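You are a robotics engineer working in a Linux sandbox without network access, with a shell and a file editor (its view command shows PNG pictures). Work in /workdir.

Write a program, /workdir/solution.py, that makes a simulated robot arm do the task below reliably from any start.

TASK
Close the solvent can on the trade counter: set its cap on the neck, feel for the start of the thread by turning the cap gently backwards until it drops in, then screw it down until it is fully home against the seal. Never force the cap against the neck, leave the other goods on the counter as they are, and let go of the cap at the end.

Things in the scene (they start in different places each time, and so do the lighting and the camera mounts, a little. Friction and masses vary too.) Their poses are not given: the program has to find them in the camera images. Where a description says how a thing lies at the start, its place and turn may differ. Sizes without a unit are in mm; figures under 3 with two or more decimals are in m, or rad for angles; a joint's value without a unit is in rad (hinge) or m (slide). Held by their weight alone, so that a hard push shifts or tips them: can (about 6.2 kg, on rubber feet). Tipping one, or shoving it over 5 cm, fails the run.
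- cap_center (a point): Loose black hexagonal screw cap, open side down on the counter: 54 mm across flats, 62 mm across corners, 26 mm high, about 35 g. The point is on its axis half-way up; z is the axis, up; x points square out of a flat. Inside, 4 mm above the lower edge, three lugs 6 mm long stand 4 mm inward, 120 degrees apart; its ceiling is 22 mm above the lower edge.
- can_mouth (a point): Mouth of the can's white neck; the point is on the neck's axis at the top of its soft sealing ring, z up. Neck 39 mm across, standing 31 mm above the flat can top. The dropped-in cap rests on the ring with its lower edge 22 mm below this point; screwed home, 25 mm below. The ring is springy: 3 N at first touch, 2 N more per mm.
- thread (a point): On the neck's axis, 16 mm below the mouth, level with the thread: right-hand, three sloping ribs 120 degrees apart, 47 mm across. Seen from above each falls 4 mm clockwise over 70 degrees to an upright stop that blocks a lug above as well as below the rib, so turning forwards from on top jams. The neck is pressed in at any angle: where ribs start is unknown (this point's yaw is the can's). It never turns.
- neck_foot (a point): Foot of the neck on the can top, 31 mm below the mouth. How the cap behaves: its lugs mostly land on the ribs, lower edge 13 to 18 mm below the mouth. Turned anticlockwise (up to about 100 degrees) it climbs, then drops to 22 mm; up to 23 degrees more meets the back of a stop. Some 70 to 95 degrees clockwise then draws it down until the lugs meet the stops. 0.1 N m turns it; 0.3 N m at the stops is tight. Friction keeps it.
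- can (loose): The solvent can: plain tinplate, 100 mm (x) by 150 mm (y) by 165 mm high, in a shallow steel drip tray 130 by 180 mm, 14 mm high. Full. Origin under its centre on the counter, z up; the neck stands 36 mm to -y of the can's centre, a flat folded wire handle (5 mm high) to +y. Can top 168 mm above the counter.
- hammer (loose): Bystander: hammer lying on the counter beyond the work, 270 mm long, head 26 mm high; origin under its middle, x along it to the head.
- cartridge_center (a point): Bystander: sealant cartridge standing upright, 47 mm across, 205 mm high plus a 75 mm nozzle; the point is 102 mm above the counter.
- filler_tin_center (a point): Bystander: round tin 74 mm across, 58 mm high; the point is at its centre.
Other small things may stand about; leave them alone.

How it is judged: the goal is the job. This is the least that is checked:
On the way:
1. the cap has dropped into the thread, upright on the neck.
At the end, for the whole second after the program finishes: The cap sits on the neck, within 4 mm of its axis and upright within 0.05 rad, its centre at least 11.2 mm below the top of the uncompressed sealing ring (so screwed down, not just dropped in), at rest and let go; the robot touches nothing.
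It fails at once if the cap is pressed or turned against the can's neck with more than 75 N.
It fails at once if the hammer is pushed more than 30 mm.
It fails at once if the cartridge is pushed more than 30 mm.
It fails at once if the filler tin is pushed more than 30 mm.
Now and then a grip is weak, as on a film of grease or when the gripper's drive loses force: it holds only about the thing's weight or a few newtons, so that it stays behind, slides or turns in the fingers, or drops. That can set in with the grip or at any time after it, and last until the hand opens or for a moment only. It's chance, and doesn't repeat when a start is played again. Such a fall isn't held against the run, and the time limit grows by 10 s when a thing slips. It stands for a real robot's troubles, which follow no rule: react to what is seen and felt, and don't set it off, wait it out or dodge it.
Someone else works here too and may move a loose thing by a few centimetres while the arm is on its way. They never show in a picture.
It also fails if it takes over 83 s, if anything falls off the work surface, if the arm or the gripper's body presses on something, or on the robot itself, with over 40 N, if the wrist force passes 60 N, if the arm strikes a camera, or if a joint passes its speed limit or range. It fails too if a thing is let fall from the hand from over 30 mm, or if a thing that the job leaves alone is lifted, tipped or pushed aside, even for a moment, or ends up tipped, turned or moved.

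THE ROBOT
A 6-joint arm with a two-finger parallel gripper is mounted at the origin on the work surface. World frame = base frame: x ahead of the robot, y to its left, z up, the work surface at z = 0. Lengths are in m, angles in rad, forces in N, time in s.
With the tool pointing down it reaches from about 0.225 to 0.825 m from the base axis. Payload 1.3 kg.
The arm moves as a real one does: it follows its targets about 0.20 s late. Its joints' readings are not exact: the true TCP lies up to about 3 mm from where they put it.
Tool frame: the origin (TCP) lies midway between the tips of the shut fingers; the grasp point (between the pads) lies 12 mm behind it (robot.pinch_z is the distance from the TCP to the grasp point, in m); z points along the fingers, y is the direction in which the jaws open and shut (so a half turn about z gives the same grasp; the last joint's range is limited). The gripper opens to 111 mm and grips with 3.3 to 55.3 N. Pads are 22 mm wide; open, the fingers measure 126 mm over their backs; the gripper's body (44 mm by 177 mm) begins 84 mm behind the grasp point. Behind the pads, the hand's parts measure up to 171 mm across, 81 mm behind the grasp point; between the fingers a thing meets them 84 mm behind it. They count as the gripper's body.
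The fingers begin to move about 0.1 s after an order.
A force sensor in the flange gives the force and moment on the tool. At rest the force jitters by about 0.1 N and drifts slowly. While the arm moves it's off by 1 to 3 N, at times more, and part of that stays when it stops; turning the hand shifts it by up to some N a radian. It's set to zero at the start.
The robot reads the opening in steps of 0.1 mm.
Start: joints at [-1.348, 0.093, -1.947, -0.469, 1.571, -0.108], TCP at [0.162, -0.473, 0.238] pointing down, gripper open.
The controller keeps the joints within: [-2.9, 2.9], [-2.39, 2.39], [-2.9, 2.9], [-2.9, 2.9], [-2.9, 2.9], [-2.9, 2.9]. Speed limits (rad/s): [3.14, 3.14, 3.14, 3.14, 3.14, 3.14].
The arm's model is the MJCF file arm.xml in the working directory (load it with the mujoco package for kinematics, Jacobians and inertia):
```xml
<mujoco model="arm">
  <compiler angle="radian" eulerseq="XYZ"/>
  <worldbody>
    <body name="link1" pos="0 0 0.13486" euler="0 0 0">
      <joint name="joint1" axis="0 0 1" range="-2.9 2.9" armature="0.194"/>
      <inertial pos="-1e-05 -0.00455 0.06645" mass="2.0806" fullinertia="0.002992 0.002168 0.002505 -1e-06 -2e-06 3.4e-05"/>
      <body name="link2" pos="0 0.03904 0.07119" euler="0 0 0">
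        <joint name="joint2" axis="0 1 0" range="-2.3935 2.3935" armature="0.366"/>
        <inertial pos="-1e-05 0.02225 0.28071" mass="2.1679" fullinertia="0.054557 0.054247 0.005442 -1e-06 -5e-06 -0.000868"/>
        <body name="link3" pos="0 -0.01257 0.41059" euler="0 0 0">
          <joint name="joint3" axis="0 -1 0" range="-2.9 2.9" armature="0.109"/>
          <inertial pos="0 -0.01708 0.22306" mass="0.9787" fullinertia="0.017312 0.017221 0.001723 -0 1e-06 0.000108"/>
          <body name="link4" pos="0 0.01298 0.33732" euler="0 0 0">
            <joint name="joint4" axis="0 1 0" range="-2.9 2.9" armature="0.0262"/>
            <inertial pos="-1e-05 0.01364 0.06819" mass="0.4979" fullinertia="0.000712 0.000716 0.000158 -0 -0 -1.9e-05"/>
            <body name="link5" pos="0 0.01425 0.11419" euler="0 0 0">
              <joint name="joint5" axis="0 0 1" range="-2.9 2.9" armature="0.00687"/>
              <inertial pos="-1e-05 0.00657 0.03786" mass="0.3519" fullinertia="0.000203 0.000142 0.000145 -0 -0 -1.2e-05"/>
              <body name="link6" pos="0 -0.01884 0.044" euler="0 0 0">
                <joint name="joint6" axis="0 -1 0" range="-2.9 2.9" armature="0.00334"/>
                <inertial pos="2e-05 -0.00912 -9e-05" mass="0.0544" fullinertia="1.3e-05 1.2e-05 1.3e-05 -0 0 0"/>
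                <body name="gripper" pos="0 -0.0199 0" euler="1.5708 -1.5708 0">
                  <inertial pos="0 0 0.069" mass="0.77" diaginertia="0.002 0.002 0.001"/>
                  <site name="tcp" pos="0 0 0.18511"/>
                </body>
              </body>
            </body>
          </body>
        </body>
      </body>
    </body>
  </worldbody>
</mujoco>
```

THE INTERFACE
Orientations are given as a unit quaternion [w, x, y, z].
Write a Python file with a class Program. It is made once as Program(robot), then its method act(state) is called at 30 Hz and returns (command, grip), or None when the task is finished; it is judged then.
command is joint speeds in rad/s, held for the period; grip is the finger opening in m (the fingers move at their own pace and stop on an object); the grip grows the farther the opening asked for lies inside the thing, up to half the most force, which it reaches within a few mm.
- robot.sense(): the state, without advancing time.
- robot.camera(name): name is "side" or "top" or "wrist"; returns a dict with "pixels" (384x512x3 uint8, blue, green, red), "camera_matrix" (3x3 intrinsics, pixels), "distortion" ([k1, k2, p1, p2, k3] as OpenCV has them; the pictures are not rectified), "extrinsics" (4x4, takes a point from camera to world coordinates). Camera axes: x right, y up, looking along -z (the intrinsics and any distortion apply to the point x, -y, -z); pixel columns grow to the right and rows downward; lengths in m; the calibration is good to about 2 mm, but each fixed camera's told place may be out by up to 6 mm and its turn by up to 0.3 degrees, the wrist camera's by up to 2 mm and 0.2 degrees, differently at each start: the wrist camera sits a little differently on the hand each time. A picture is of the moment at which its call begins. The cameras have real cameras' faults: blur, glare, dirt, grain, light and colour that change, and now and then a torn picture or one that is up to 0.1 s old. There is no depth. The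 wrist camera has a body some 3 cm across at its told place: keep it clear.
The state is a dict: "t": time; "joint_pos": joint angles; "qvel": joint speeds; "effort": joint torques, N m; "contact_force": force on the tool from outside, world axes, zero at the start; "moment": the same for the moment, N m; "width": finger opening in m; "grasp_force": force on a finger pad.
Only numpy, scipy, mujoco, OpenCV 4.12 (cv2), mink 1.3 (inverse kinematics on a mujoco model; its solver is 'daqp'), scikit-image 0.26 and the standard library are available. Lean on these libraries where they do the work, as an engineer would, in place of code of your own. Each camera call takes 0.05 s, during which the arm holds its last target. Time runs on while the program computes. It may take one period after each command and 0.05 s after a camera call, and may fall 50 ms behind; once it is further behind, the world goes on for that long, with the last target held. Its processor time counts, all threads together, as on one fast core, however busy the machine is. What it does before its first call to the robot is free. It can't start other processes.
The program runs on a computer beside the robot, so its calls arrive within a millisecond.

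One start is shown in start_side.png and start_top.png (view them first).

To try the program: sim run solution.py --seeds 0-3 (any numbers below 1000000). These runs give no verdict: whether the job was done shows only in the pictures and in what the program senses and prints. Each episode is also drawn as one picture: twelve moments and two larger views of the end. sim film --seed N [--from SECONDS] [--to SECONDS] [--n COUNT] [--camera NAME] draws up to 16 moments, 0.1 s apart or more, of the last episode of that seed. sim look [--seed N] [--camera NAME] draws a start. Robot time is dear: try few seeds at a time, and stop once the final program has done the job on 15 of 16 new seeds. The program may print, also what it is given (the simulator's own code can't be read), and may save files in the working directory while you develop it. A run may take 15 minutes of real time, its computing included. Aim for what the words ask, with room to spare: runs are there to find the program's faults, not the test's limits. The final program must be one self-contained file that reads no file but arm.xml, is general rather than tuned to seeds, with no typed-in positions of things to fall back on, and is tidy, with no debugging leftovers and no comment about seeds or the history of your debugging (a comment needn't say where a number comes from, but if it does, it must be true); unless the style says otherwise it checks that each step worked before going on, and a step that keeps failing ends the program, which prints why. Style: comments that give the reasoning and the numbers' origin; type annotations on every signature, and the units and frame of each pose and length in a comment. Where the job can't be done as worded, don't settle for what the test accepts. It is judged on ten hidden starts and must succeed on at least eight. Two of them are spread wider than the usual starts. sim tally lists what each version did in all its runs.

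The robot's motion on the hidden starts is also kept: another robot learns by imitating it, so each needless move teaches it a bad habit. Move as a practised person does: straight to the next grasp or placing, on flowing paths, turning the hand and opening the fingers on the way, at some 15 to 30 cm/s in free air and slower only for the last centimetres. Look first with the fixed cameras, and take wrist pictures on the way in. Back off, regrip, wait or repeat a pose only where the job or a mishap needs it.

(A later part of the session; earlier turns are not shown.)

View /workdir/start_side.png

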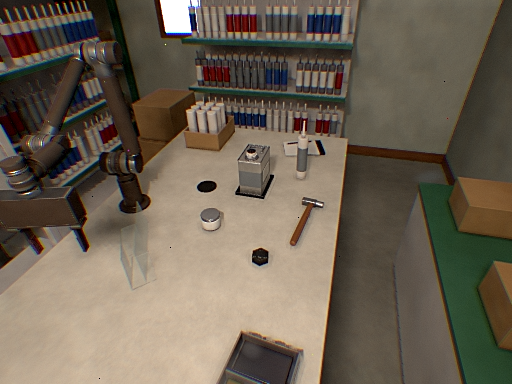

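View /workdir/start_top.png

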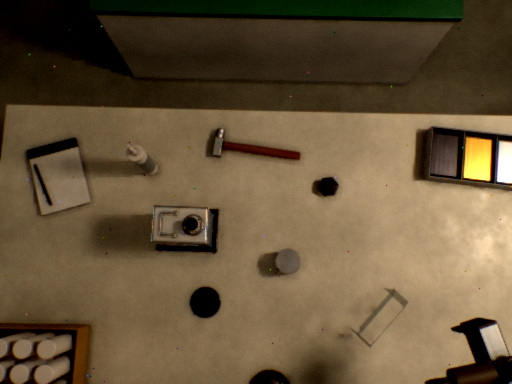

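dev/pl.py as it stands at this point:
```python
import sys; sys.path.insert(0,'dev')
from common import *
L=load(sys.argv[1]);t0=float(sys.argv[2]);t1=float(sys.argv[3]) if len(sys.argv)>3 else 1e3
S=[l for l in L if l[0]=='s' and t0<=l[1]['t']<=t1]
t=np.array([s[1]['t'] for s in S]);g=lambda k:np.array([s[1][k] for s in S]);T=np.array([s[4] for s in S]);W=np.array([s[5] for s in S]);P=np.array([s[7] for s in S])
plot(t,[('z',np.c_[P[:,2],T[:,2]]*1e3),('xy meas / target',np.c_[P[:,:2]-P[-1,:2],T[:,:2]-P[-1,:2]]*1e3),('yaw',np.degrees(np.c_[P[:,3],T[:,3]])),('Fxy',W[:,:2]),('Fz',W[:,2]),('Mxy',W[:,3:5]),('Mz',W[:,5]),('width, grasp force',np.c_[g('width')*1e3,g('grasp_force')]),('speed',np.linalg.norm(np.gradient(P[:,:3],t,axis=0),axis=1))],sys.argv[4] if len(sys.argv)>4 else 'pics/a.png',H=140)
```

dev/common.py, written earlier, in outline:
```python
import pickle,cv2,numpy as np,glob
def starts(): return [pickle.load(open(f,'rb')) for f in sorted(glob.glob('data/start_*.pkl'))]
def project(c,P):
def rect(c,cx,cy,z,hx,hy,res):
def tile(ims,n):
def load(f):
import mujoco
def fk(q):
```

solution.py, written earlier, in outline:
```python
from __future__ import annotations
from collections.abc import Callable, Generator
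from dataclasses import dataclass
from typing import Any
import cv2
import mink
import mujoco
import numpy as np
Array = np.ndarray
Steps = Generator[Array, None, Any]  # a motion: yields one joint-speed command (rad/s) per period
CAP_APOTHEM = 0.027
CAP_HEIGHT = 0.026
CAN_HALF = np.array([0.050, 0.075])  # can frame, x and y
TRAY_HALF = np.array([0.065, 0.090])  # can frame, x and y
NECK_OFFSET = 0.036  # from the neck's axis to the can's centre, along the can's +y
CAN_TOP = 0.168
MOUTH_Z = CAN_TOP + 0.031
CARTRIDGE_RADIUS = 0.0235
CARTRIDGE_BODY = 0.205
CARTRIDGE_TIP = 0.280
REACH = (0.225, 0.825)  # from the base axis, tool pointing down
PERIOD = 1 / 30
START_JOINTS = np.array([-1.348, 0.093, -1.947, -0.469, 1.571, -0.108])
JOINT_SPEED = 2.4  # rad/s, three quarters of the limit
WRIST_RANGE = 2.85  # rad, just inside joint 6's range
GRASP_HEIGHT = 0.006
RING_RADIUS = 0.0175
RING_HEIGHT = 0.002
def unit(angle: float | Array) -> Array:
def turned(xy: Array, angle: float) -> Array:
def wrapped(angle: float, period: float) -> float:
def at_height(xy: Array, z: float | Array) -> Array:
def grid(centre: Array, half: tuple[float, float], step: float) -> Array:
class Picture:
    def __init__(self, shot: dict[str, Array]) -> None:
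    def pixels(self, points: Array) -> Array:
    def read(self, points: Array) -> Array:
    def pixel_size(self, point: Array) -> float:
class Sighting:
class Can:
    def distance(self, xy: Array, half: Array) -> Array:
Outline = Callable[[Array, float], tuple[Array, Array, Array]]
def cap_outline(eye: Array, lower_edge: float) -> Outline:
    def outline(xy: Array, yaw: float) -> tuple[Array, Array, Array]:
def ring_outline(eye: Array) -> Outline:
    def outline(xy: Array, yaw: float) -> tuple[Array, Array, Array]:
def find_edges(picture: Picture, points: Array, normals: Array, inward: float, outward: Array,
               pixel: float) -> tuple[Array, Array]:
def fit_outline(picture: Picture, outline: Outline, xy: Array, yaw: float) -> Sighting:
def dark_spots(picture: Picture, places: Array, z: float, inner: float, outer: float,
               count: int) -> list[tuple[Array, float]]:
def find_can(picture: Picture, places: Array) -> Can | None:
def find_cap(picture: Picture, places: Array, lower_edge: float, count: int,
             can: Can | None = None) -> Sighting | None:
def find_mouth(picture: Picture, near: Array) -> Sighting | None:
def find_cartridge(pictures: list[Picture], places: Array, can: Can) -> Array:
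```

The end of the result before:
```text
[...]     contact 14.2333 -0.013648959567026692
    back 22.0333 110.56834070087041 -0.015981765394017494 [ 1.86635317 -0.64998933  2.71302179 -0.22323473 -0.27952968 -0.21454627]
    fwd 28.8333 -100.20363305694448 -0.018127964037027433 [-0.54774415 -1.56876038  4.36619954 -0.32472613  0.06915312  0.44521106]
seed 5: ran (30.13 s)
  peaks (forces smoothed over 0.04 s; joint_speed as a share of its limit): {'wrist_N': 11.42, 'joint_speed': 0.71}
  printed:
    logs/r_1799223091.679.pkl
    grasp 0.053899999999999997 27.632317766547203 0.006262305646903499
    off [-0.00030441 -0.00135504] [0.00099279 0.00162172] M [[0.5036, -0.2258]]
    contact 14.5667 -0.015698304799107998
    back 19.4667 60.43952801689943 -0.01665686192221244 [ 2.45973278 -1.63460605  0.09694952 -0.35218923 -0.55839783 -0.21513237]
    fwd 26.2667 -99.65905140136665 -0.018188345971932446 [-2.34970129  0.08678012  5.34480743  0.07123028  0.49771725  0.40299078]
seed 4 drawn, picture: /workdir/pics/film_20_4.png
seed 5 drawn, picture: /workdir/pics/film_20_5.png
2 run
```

```bash
cd /workdir; python dev/pl.py logs/r_1799223091.701.pkl 11.5 40 pics/a.png; python dev/pl.py logs/r_1799223091.679.pkl 0 40 pics/b.png
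```

View /workdir/pics/a.png

View /workdir/pics/b.png

View /workdir/pics/film_20_5.png

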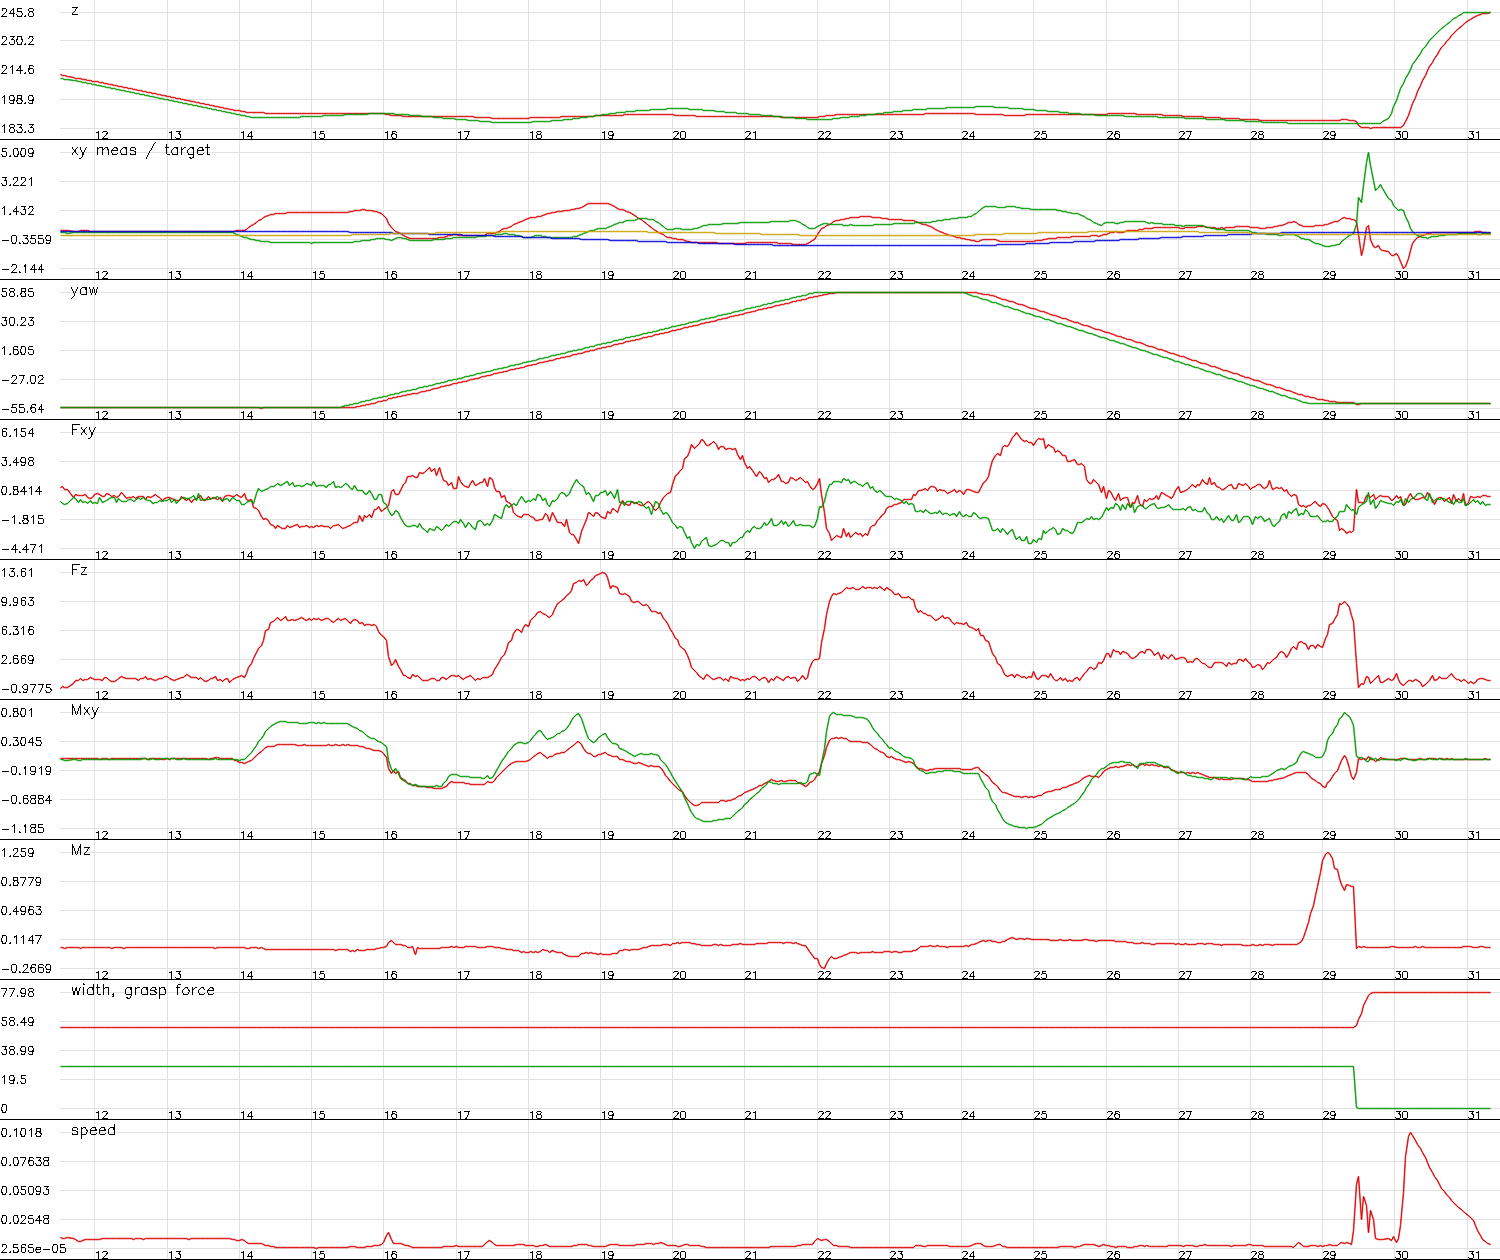

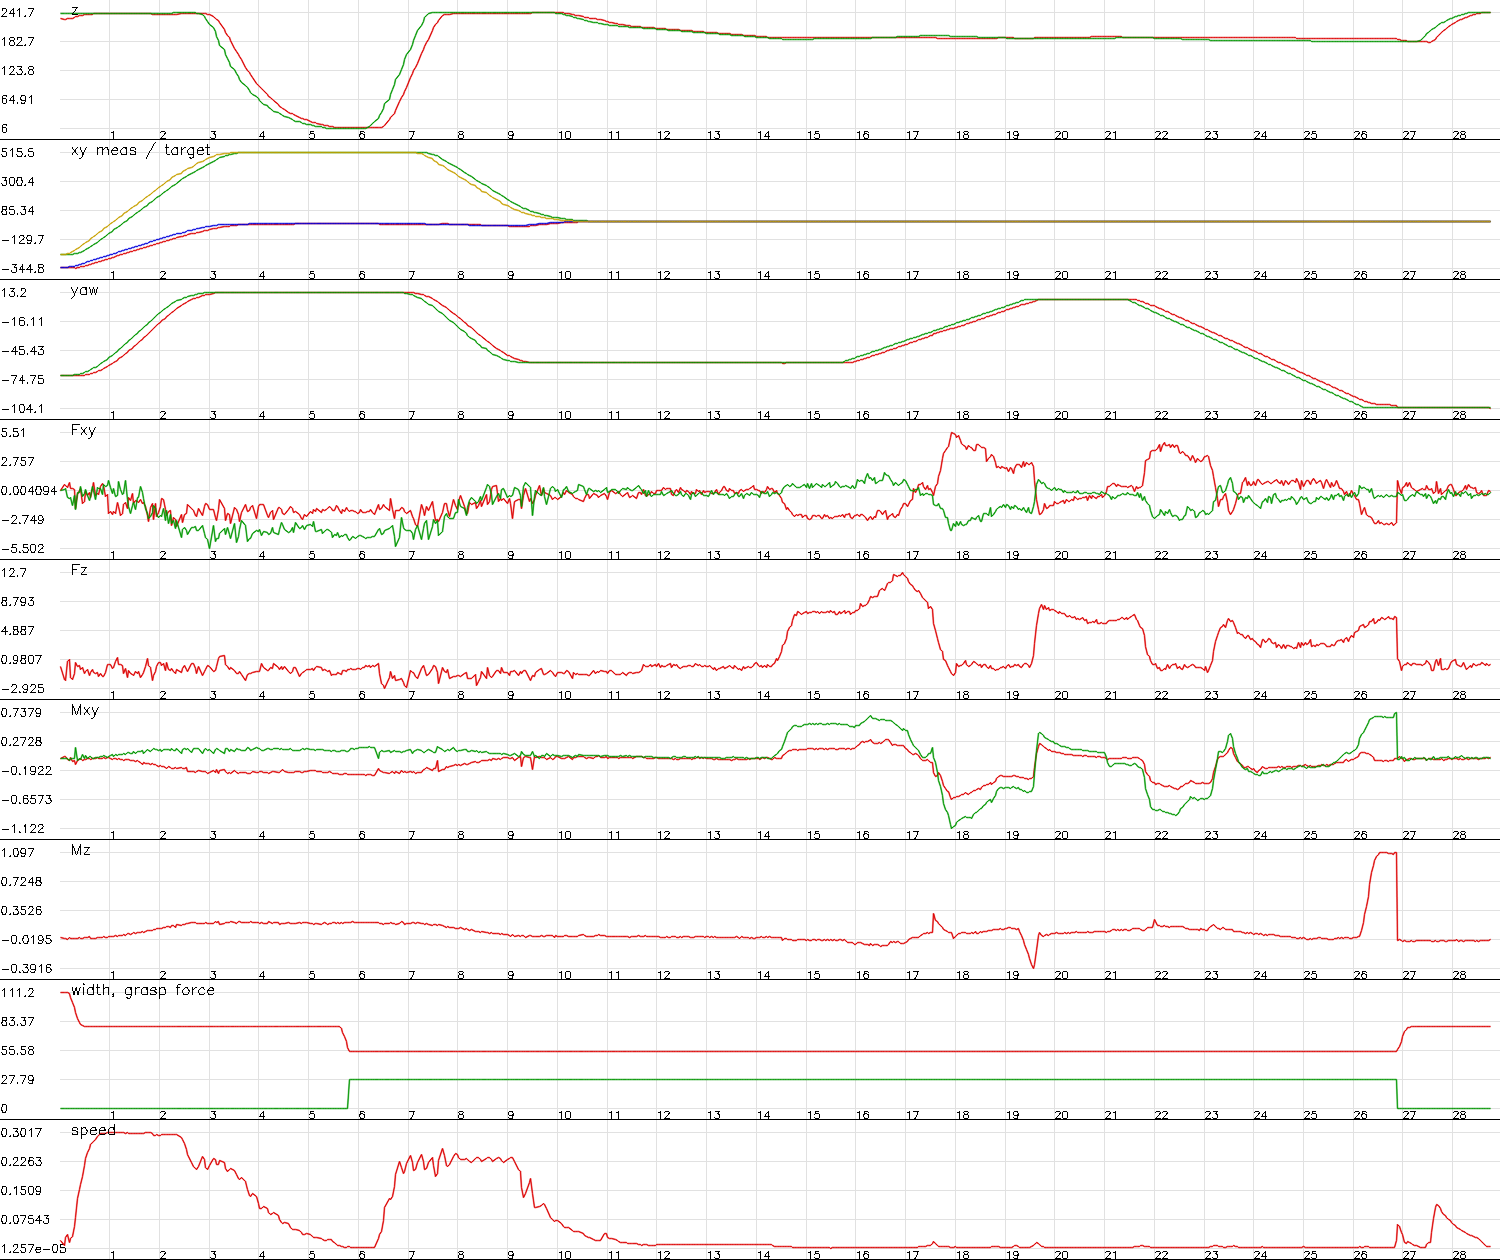

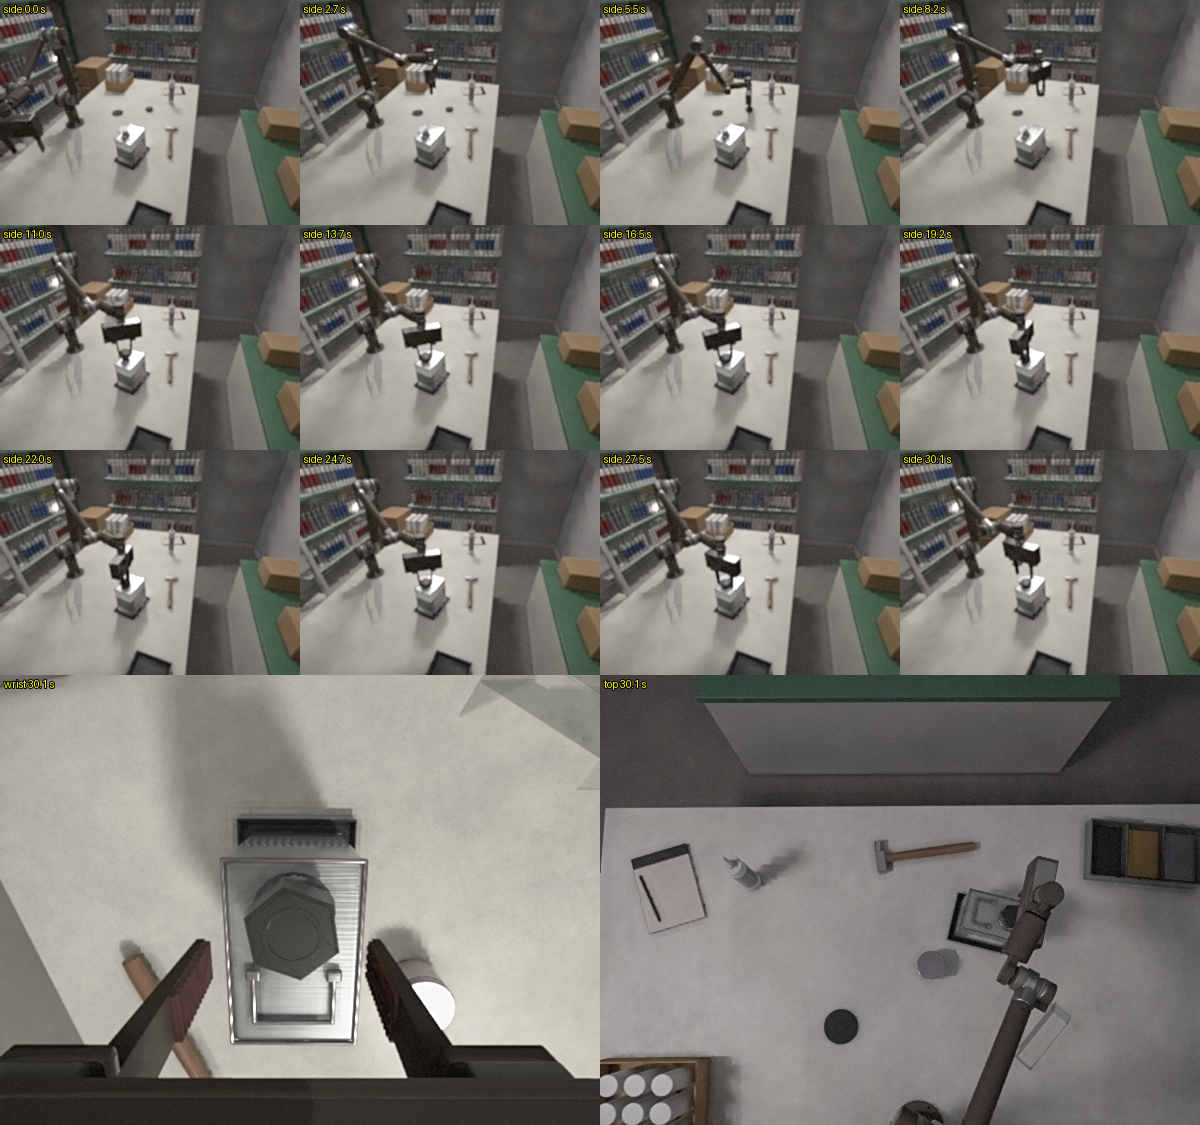

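```bash
cd /workdir; cat > dev/t8.py <<'E'
import sys; sys.path.insert(0,'dev')
from common import *
import common
from scipy.signal import lfilter
L=load(sys.argv[1]);S=[l for l in L if l[0]=='s' and float(sys.argv[2])<=l[1]['t']<float(sys.argv[3])]
t=np.array([s[1]['t'] for s in S]);g=lambda k:np.array([s[1][k] for s in S]);T=np.array([s[4] for s in S]);W=np.array([s[5] for s in S]);P=np.array([s[7] for s in S]);qt=np.array([s[3] for s in S]);q=g('joint_pos')
a=np.exp(-1/30/.1);u=np.stack([np.interp(t-.105,t,qt[:,j]) for j in range(6)],1);ql=lfilter([1-a],[1,-a],u-u[0],axis=0)+u[0]
tau=[];G=[]
for qq,w in zip(q,W):
    X=fk(qq);mujoco.mj_comPos(common._m,common._d);jp=np.zeros((3,6));jr=np.zeros((3,6))
    mujoco.mj_jac(common._m,common._d,jp,jr,X[:3,3]-.18511*X[:3,2],7);tau.append(jp.T@w[:3]+jr.T@w[3:])
tau=np.array(tau);e=q-ql;pan=[('z',np.c_[P[:,2],T[:,2]]*1e3-205),('Fz',W[:,2])]
for j in range(6):
    k=(tau[:,j]@tau[:,j])/(tau[:,j]@e[:,j]);print(j,k)
    pan.append((f'joint{j+1} err mrad / tau/k k={k:.0f}',np.c_[e[:,j],tau[:,j]/k]*1e3))
plot(t,pan,'pics/a.png',H=170)
E
python dev/t8.py logs/r_1799223091.701.pkl 12.5 30.1
```

View /workdir/pics/a.png

```text
0 -1373.0761891704635
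1 -5312.841842620826
2 -2930.652900821865
3 253.43059011567422
4 -595.3122366715793
5 19.77906787457912
```

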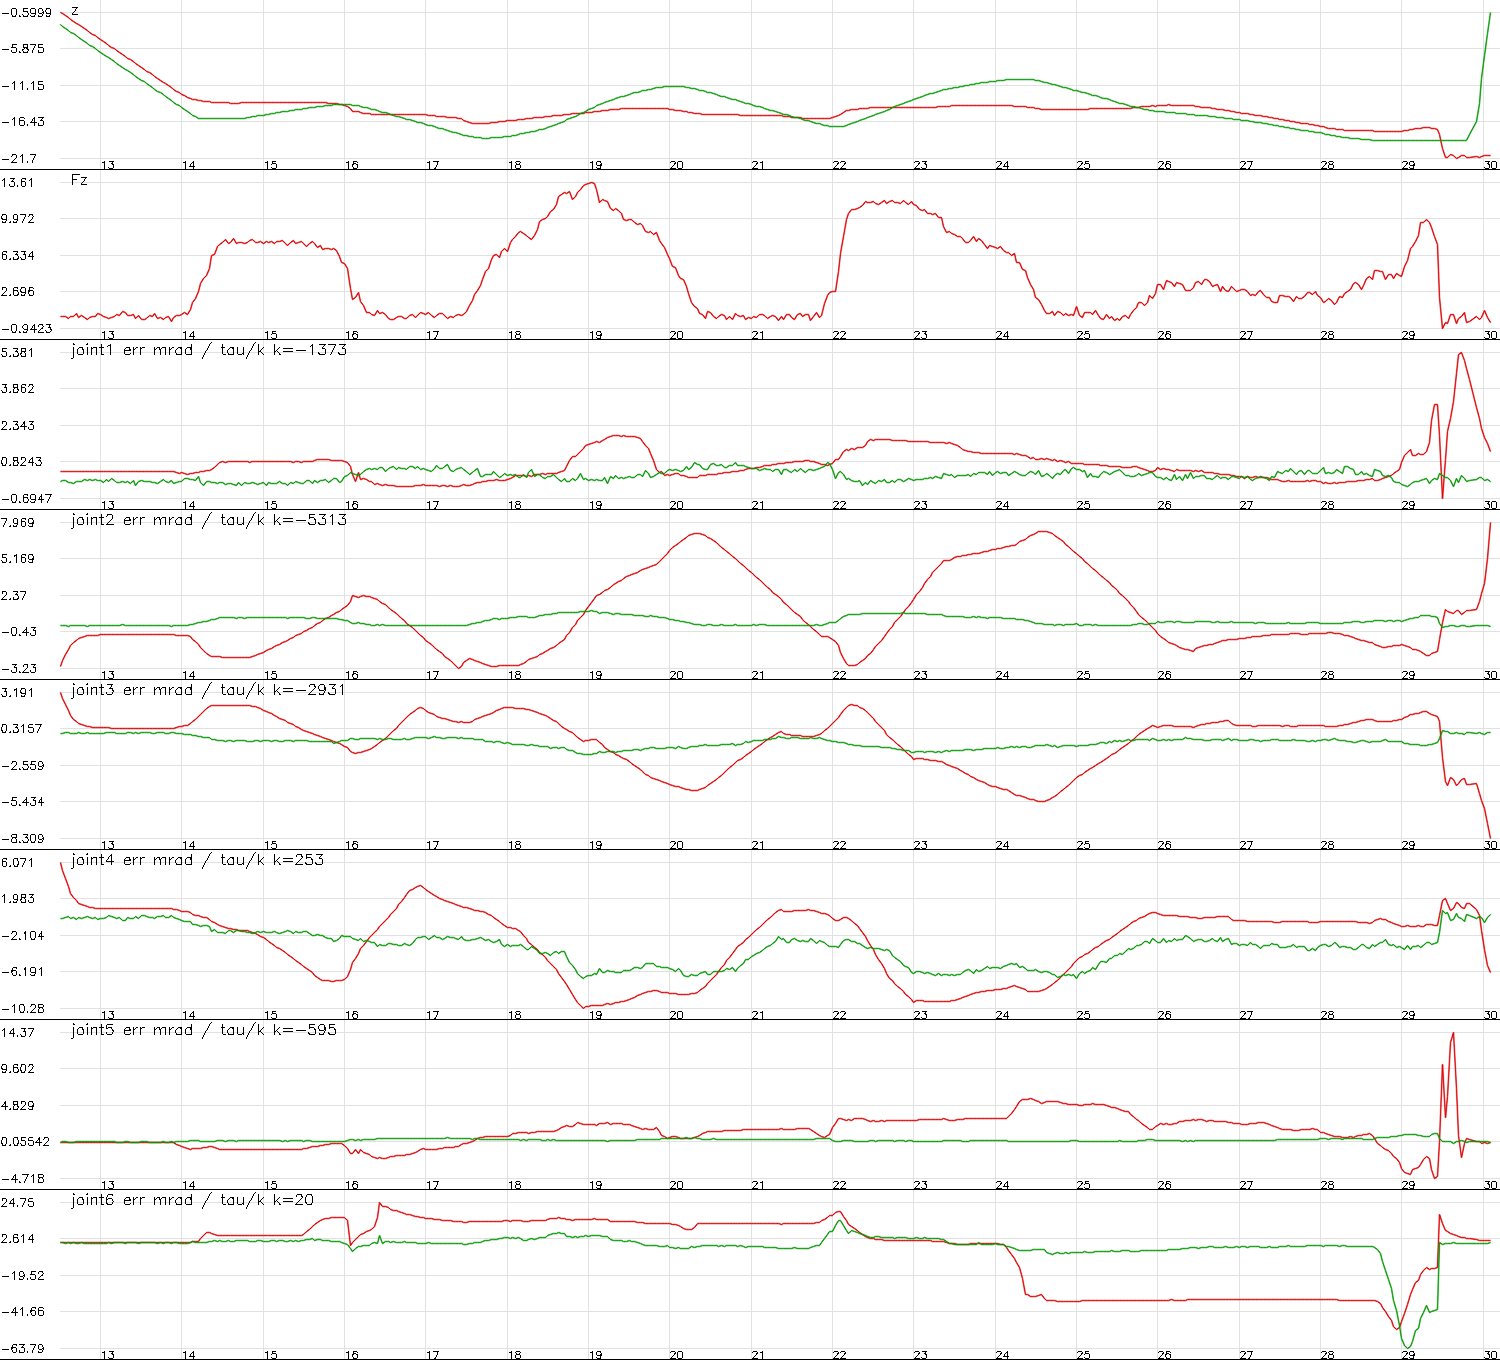

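```bash
cd /workdir; cat >> dev/t8.py <<'E'
eff=g('effort');G=[]
for qq in q:
    common._d.qpos[:]=qq;common._d.qvel[:]=0;mujoco.mj_forward(common._m,common._d);G.append(common._d.qfrc_bias.copy())
r=eff-np.array(G);pan=[];m=(t>13)&(t<29.3)
for j in range(6):
    A=np.c_[-e[:,j],-np.cumsum(e[:,j])/30,-np.gradient(e[:,j],t),t*0+1,t-t[0]]
    c=np.linalg.lstsq(A[m],r[m,j],rcond=None)[0];print(j,c.round(2))
    pan.append((f'j{j+1} effort-g, fit, -ext',np.c_[r[:,j],A@c,-tau[:,j]][m]))
plot(t[m],pan,'pics/a.png',H=190)
E
python dev/t8.py logs/r_1799223091.701.pkl 12 30.1
```

View /workdir/pics/a.png

```text
0 -1375.1430400741517
1 -5306.674128256486
2 -2933.6942638789897
3 253.51518128298318
4 -595.1237041887958
5 19.779434687476208
0 [ 1.6516e+02  3.1910e+02  2.4640e+01 -1.7800e+00  2.9000e-01]
1 [ 1.08772e+03 -1.49500e+02  1.34500e+01  5.42000e+00 -1.30000e-01]
2 [ 6.0884e+02 -6.3800e+00  1.8520e+01 -2.6300e+00 -8.0000e-02]
3 [ 2.6525e+02 -3.4980e+01 -2.4510e+01 -8.5000e-01  1.5000e-01]
4 [ 5.383e+01  2.290e+01 -2.920e+00 -1.100e-01  5.000e-02]
5 [ 4.51  2.31 -1.39 -0.14  0.02]
```

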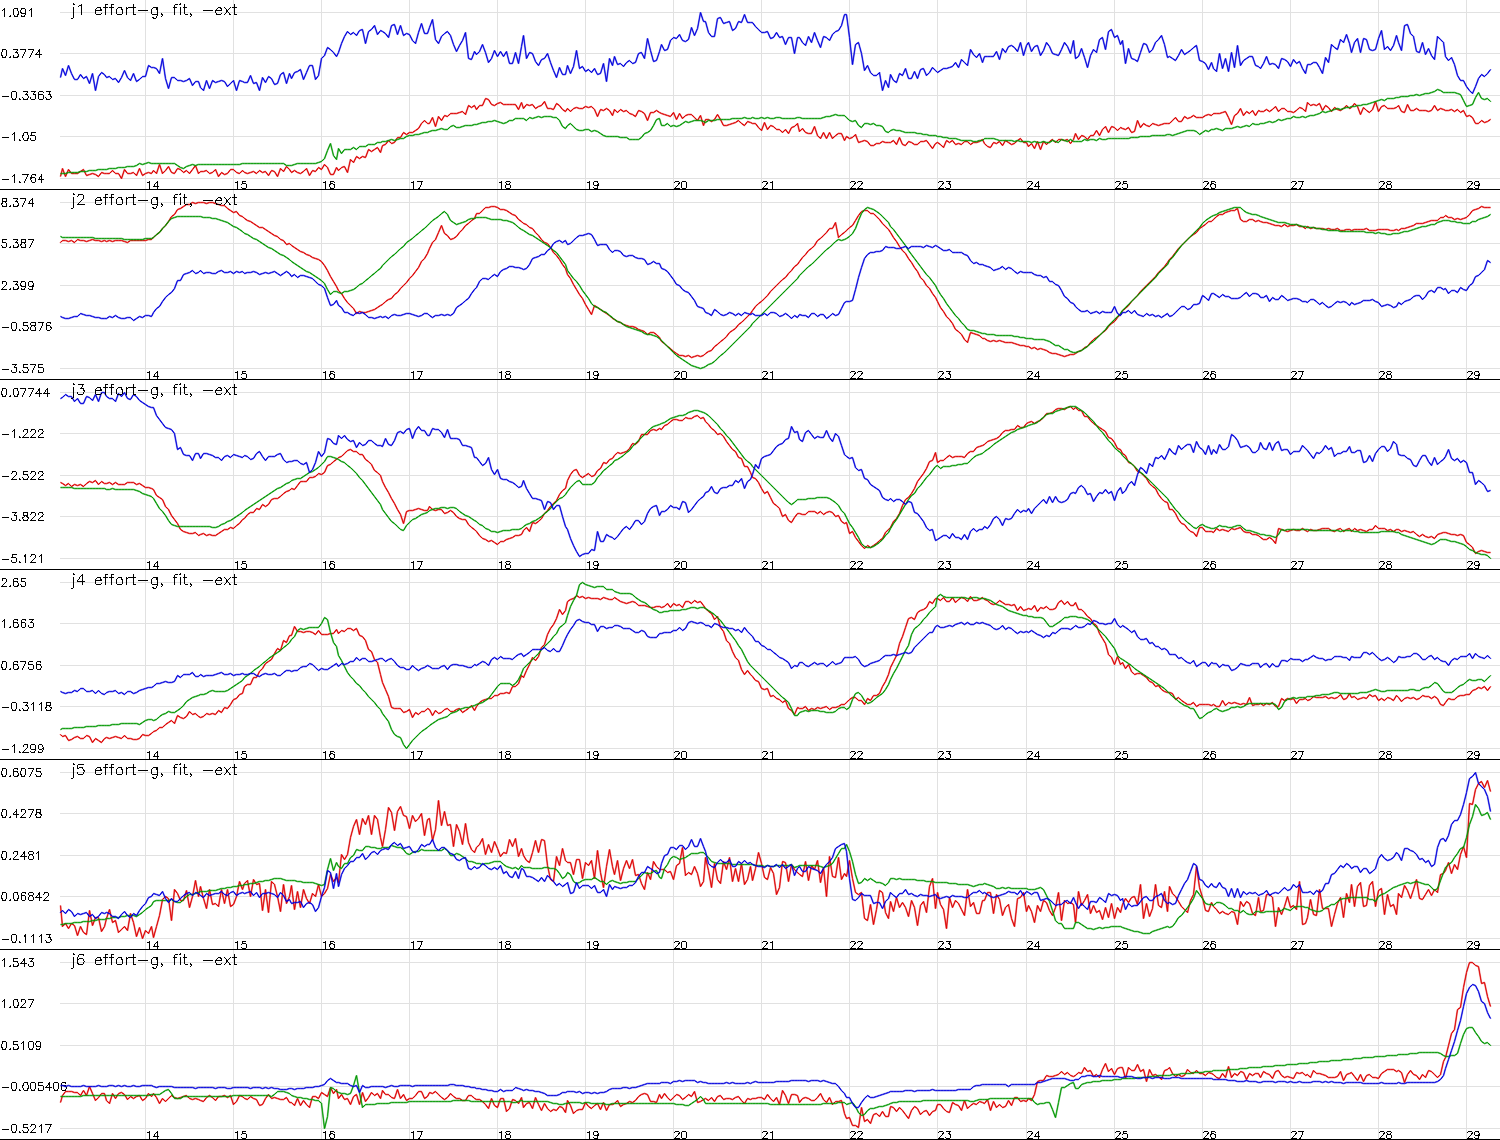

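```bash
cd /workdir; cat > dev/t9.py <<'E'
import sys; sys.path.insert(0,'dev'); sys.path.insert(0,'.')
from common import *
from solution import *
np.set_printoptions(precision=4,suppress=True,linewidth=160)
ims=[]
for f,neck in (('logs/r_1799223091.679.pkl',(.5036,-.2258)),('logs/r_1799223091.701.pkl',(.4274,-.1654))):
    L=load(f);C=[l for l in L if l[0]=='c' and l[1]=='wrist' and l[3]['t']>6];A=Arm();row=[]
    for l in C:
        p=Picture(l[2]);pose=A.pose_at(l[3]['joint_pos']);o=cap_outline(p.eye,pose[2]-.0062)
        c=fit_outline(p,o,pose[:2],pose[3]+np.pi/2);m=fit_outline(p,ring_outline(p.eye),np.array(neck),0)
        print(round(l[3]['t'],2),turned(neck-pose[:2],-pose[3]),pose[2].round(3),turned(c.xy-pose[:2],-pose[3])*1e3,round(c.support,2),round(c.growth*1e3,2),'|',(m.xy-neck)*1e3,round(m.support,2),round(m.growth*1e3,2),bool(find_mouth(p,np.array(neck))))
        im=(255*(l[2]['pixels']/255)**.7).astype(np.uint8)
        for u in np.r_[p.pixels(o(c.xy,c.yaw)[0]),p.pixels(ring_outline(p.eye)(m.xy,0)[0])]: cv2.circle(im,tuple(u.round().astype(int).tolist()),0,(0,0,255))
        if np.linalg.norm(neck-pose[:2])<.2: row.append(im[80:340,60:460])
    ims+=row[:8]+row[-2:]
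cv2.imwrite('pics/a.png',tile(ims,5))
E
python dev/t9.py
```

View /workdir/pics/a.png

```text
6.32 [-0.0993 -0.5027] 0.006 [ 0.8938 -1.7673] 0.4 0.01 | [0. 0.] 0.0 0.0 False
6.53 [-0.0957 -0.5016] 0.011 [ 1.1964 -1.6721] 0.35 0.02 | [0. 0.] 0.0 0.0 False
6.75 [-0.0937 -0.5009] 0.042 [ 0.7712 -1.6165] 0.35 -0.15 | [0. 0.] 0.0 0.0 False
6.97 [-0.0949 -0.501 ] 0.087 [ 0.1613 -1.3135] 0.38 -0.41 | [0. 0.] 0.0 0.0 False
7.18 [-0.0847 -0.503 ] 0.136 [-0.2546 -1.2815] 0.65 -0.53 | [0. 0.] 0.0 0.0 False
7.4 [-0.053  -0.5043] 0.186 [-0.3689 -1.3174] 0.65 -0.54 | [12.2616 -0.0382] 0.1 0.03 False
7.62 [-0.0017 -0.481 ] 0.224 [-0.436  -1.2675] 0.54 -0.52 | [ 3.7459 -1.7969] 0.15 0.15 False
7.83 [ 0.0572 -0.4289] 0.237 [3.141  4.4809] 0.42 -0.34 | [2.482  1.1632] 0.1 0.12 False
8.05 [ 0.1109 -0.3659] 0.238 [3.2514 4.5986] 0.42 -0.33 | [0. 0.] 0.0 0.0 False
8.27 [ 0.1511 -0.297 ] 0.238 [-0.4671 -1.3326] 0.52 -0.5 | [0. 0.] 0.0 0.0 False
8.48 [ 0.1717 -0.2261] 0.239 [-0.4265 -1.3595] 0.58 -0.51 | [0. 0.] 0.0 0.0 False
8.7 [ 0.1725 -0.1589] 0.239 [-0.3985 -1.3823] 0.65 -0.52 | [-3.8493 -4.4643] 0.08 0.0 False
8.92 [ 0.1563 -0.1005] 0.239 [-0.3844 -1.3755] 0.65 -0.53 | [ 0.5397 10.2868] 0.25 -0.04 False
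9.13 [ 0.129  -0.0503] 0.238 [-0.3666 -1.3501] 0.65 -0.53 | [ 0.3232 -0.2472] 0.6 0.61 False
9.35 [ 0.0984 -0.0229] 0.239 [-0.2961 -1.3005] 0.65 -0.52 | [ 0.1574 -0.1471] 0.75 0.24 False
9.57 [ 0.0694 -0.0096] 0.24 [-0.1935 -1.2736] 0.58 -0.45 | [-0.1762  1.2062] 0.48 0.72 False
9.78 [ 0.0463 -0.0041] 0.24 [-0.2477 -1.3856] 0.65 -0.55 | [-0.0142 -0.041 ] 0.83 0.2 True
10.0 [ 0.0292 -0.0038] 0.24 [-0.2668 -1.3722] 0.62 -0.52 | [ 0.0842 -0.5997] 0.85 0.11 False
10.22 [ 0.0159 -0.003 ] 0.239 [-0.1109 -1.4394] 0.54 -0.42 | [ 0.1604 -0.7552] 0.65 0.08 False
10.43 [ 0.0072 -0.002 ] 0.234 [-0.0862 -1.1308] 0.48 -0.27 | [ 0.4642 -1.5277] 0.48 -0.05 False
10.65 [ 0.0017 -0.002 ] 0.229 [-0.3155 -1.301 ] 0.6 -0.43 | [ 1.0354 -1.467 ] 0.29 0.05 False
10.87 [-0.0022 -0.003 ] 0.227 [-0.4203 -1.3956] 0.6 -0.47 | [ 5.2798 -3.0972] 0.19 0.07 False
11.08 [-0.0011 -0.0021] 0.22 [-0.2811 -1.5026] 0.58 -0.53 | [ 4.5294 -4.3385] 0.17 0.06 False
11.3 [-0.0005 -0.0017] 0.216 [-0.2309 -1.4912] 0.6 -0.46 | [ 6.1771 -5.1551] 0.15 0.02 False
11.52 [-0.0003 -0.0016] 0.213 [-0.1176 -1.4934] 0.56 -0.41 | [ 6.5211 -5.6094] 0.17 0.08 False
27.27 [-0.0001  0.0001] 0.181 [-4.2408 -0.3844] 0.73 0.62 | [-11.9698 -14.0132] 0.33 0.08 False
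28.78 [-0.0003 -0.0013] 0.241 [0.7538 2.4207] 0.23 -0.15 | [ 4.5903 -6.0518] 0.12 0.01 False
6.42 [-0.1342 -0.4448] 0.006 [ 2.3102 -0.4853] 0.35 -0.13 | [0. 0.] 0.0 0.0 False
6.63 [-0.1308 -0.443 ] 0.01 [ 2.3409 -0.3875] 0.33 -0.19 | [0. 0.] 0.0 0.0 False
6.85 [-0.1304 -0.4427] 0.043 [ 1.0669 -0.6692] 0.6 -0.73 | [0. 0.] 0.0 0.0 False
7.07 [-0.1309 -0.4431] 0.089 [ 0.8404 -0.8513] 0.69 -0.63 | [0. 0.] 0.0 0.0 False
7.28 [-0.1228 -0.4457] 0.138 [ 0.5573 -0.6762] 0.71 -0.45 | [0. 0.] 0.0 0.0 False
7.5 [-0.0967 -0.4498] 0.188 [ 0.3371 -0.5577] 0.56 -0.43 | [0. 0.] 0.0 0.0 False
7.72 [-0.0537 -0.4327] 0.229 [-0.0076 -0.6128] 0.75 -0.5 | [9.417  6.0335] 0.12 0.34 False
7.93 [ 0.0005 -0.3866] 0.239 [ 0.0108 -0.446 ] 0.69 -0.44 | [0. 0.] 0.0 0.0 False
8.15 [ 0.0501 -0.3332] 0.241 [ 0.0306 -0.5165] 0.75 -0.42 | [-6.858   5.2001] 0.1 0.04 False
8.37 [ 0.0879 -0.2736] 0.241 [-0.0057 -0.4979] 0.73 -0.45 | [ 9.5924 -4.9375] 0.1 0.05 False
8.58 [ 0.1105 -0.2112] 0.242 [-0.0553 -0.4778] 0.62 -0.48 | [-4.685   5.2775] 0.25 0.11 False
8.8 [ 0.1167 -0.1499] 0.242 [-0.0763 -0.5649] 0.62 -0.44 | [1.8977 1.2048] 0.75 -0.06 True
9.02 [ 0.1082 -0.0936] 0.243 [-0.0969 -0.6103] 0.69 -0.43 | [1.2056 0.7982] 0.96 -0.41 True
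9.23 [ 0.0919 -0.0517] 0.243 [-0.0215 -0.601 ] 0.71 -0.39 | [0.5685 0.4076] 1.0 -0.51 True
9.45 [ 0.0704 -0.0219] 0.243 [-0.0963 -0.5646] 0.73 -0.47 | [0.1064 0.2784] 1.0 -0.65 True
9.67 [ 0.0545 -0.0061] 0.24 [ 0.0376 -0.5142] 0.73 -0.45 | [-0.0845  0.3304] 1.0 -0.54 True
9.88 [ 0.0355 -0.0022] 0.24 [ 0.0602 -0.5095] 0.71 -0.44 | [0.0366 0.0056] 0.98 -0.32 True
10.1 [ 0.0202 -0.0017] 0.239 [ 0.0597 -0.5095] 0.73 -0.42 | [ 0.1035 -0.3106] 0.69 -0.29 False
10.32 [ 0.0095 -0.0014] 0.236 [-0.0065 -0.5422] 0.71 -0.4 | [ 0.2972 -0.7935] 0.54 -0.38 False
10.53 [ 0.0031 -0.0014] 0.231 [ 0.0077 -0.5063] 0.69 -0.39 | [ 0.1708 -0.5989] 0.4 -0.05 False
10.75 [-0.0017 -0.0024] 0.228 [-0.0813 -0.5237] 0.73 -0.46 | [0.4271 6.3039] 0.25 0.05 False
10.97 [-0.0006 -0.0016] 0.221 [-0.0198 -0.5006] 0.73 -0.45 | [0.0211 4.5701] 0.25 0.05 False
11.18 [-0.     -0.0011] 0.217 [-0.0012 -0.5227] 0.73 -0.43 | [0.055  3.3993] 0.25 0.05 False
11.4 [ 0.0002 -0.001 ] 0.214 [ 0.0175 -0.4764] 0.73 -0.43 | [0.309  2.5266] 0.25 0.05 False
11.62 [ 0.0003 -0.001 ] 0.211 [ 0.0113 -0.4715] 0.73 -0.42 | [0.6435 1.836 ] 0.25 0.04 False
29.83 [ 0.0031 -0.0017] 0.183 [ 0.8607 -1.5467] 1.0 0.03 | [ 5.9341 -4.4074] 0.23 0.04 False
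31.35 [ 0.0003 -0.0008] 0.245 [-1.4673  7.7051] 0.21 -0.02 | [ 5.4096 -6.0261] 0.23 0.3 False
```

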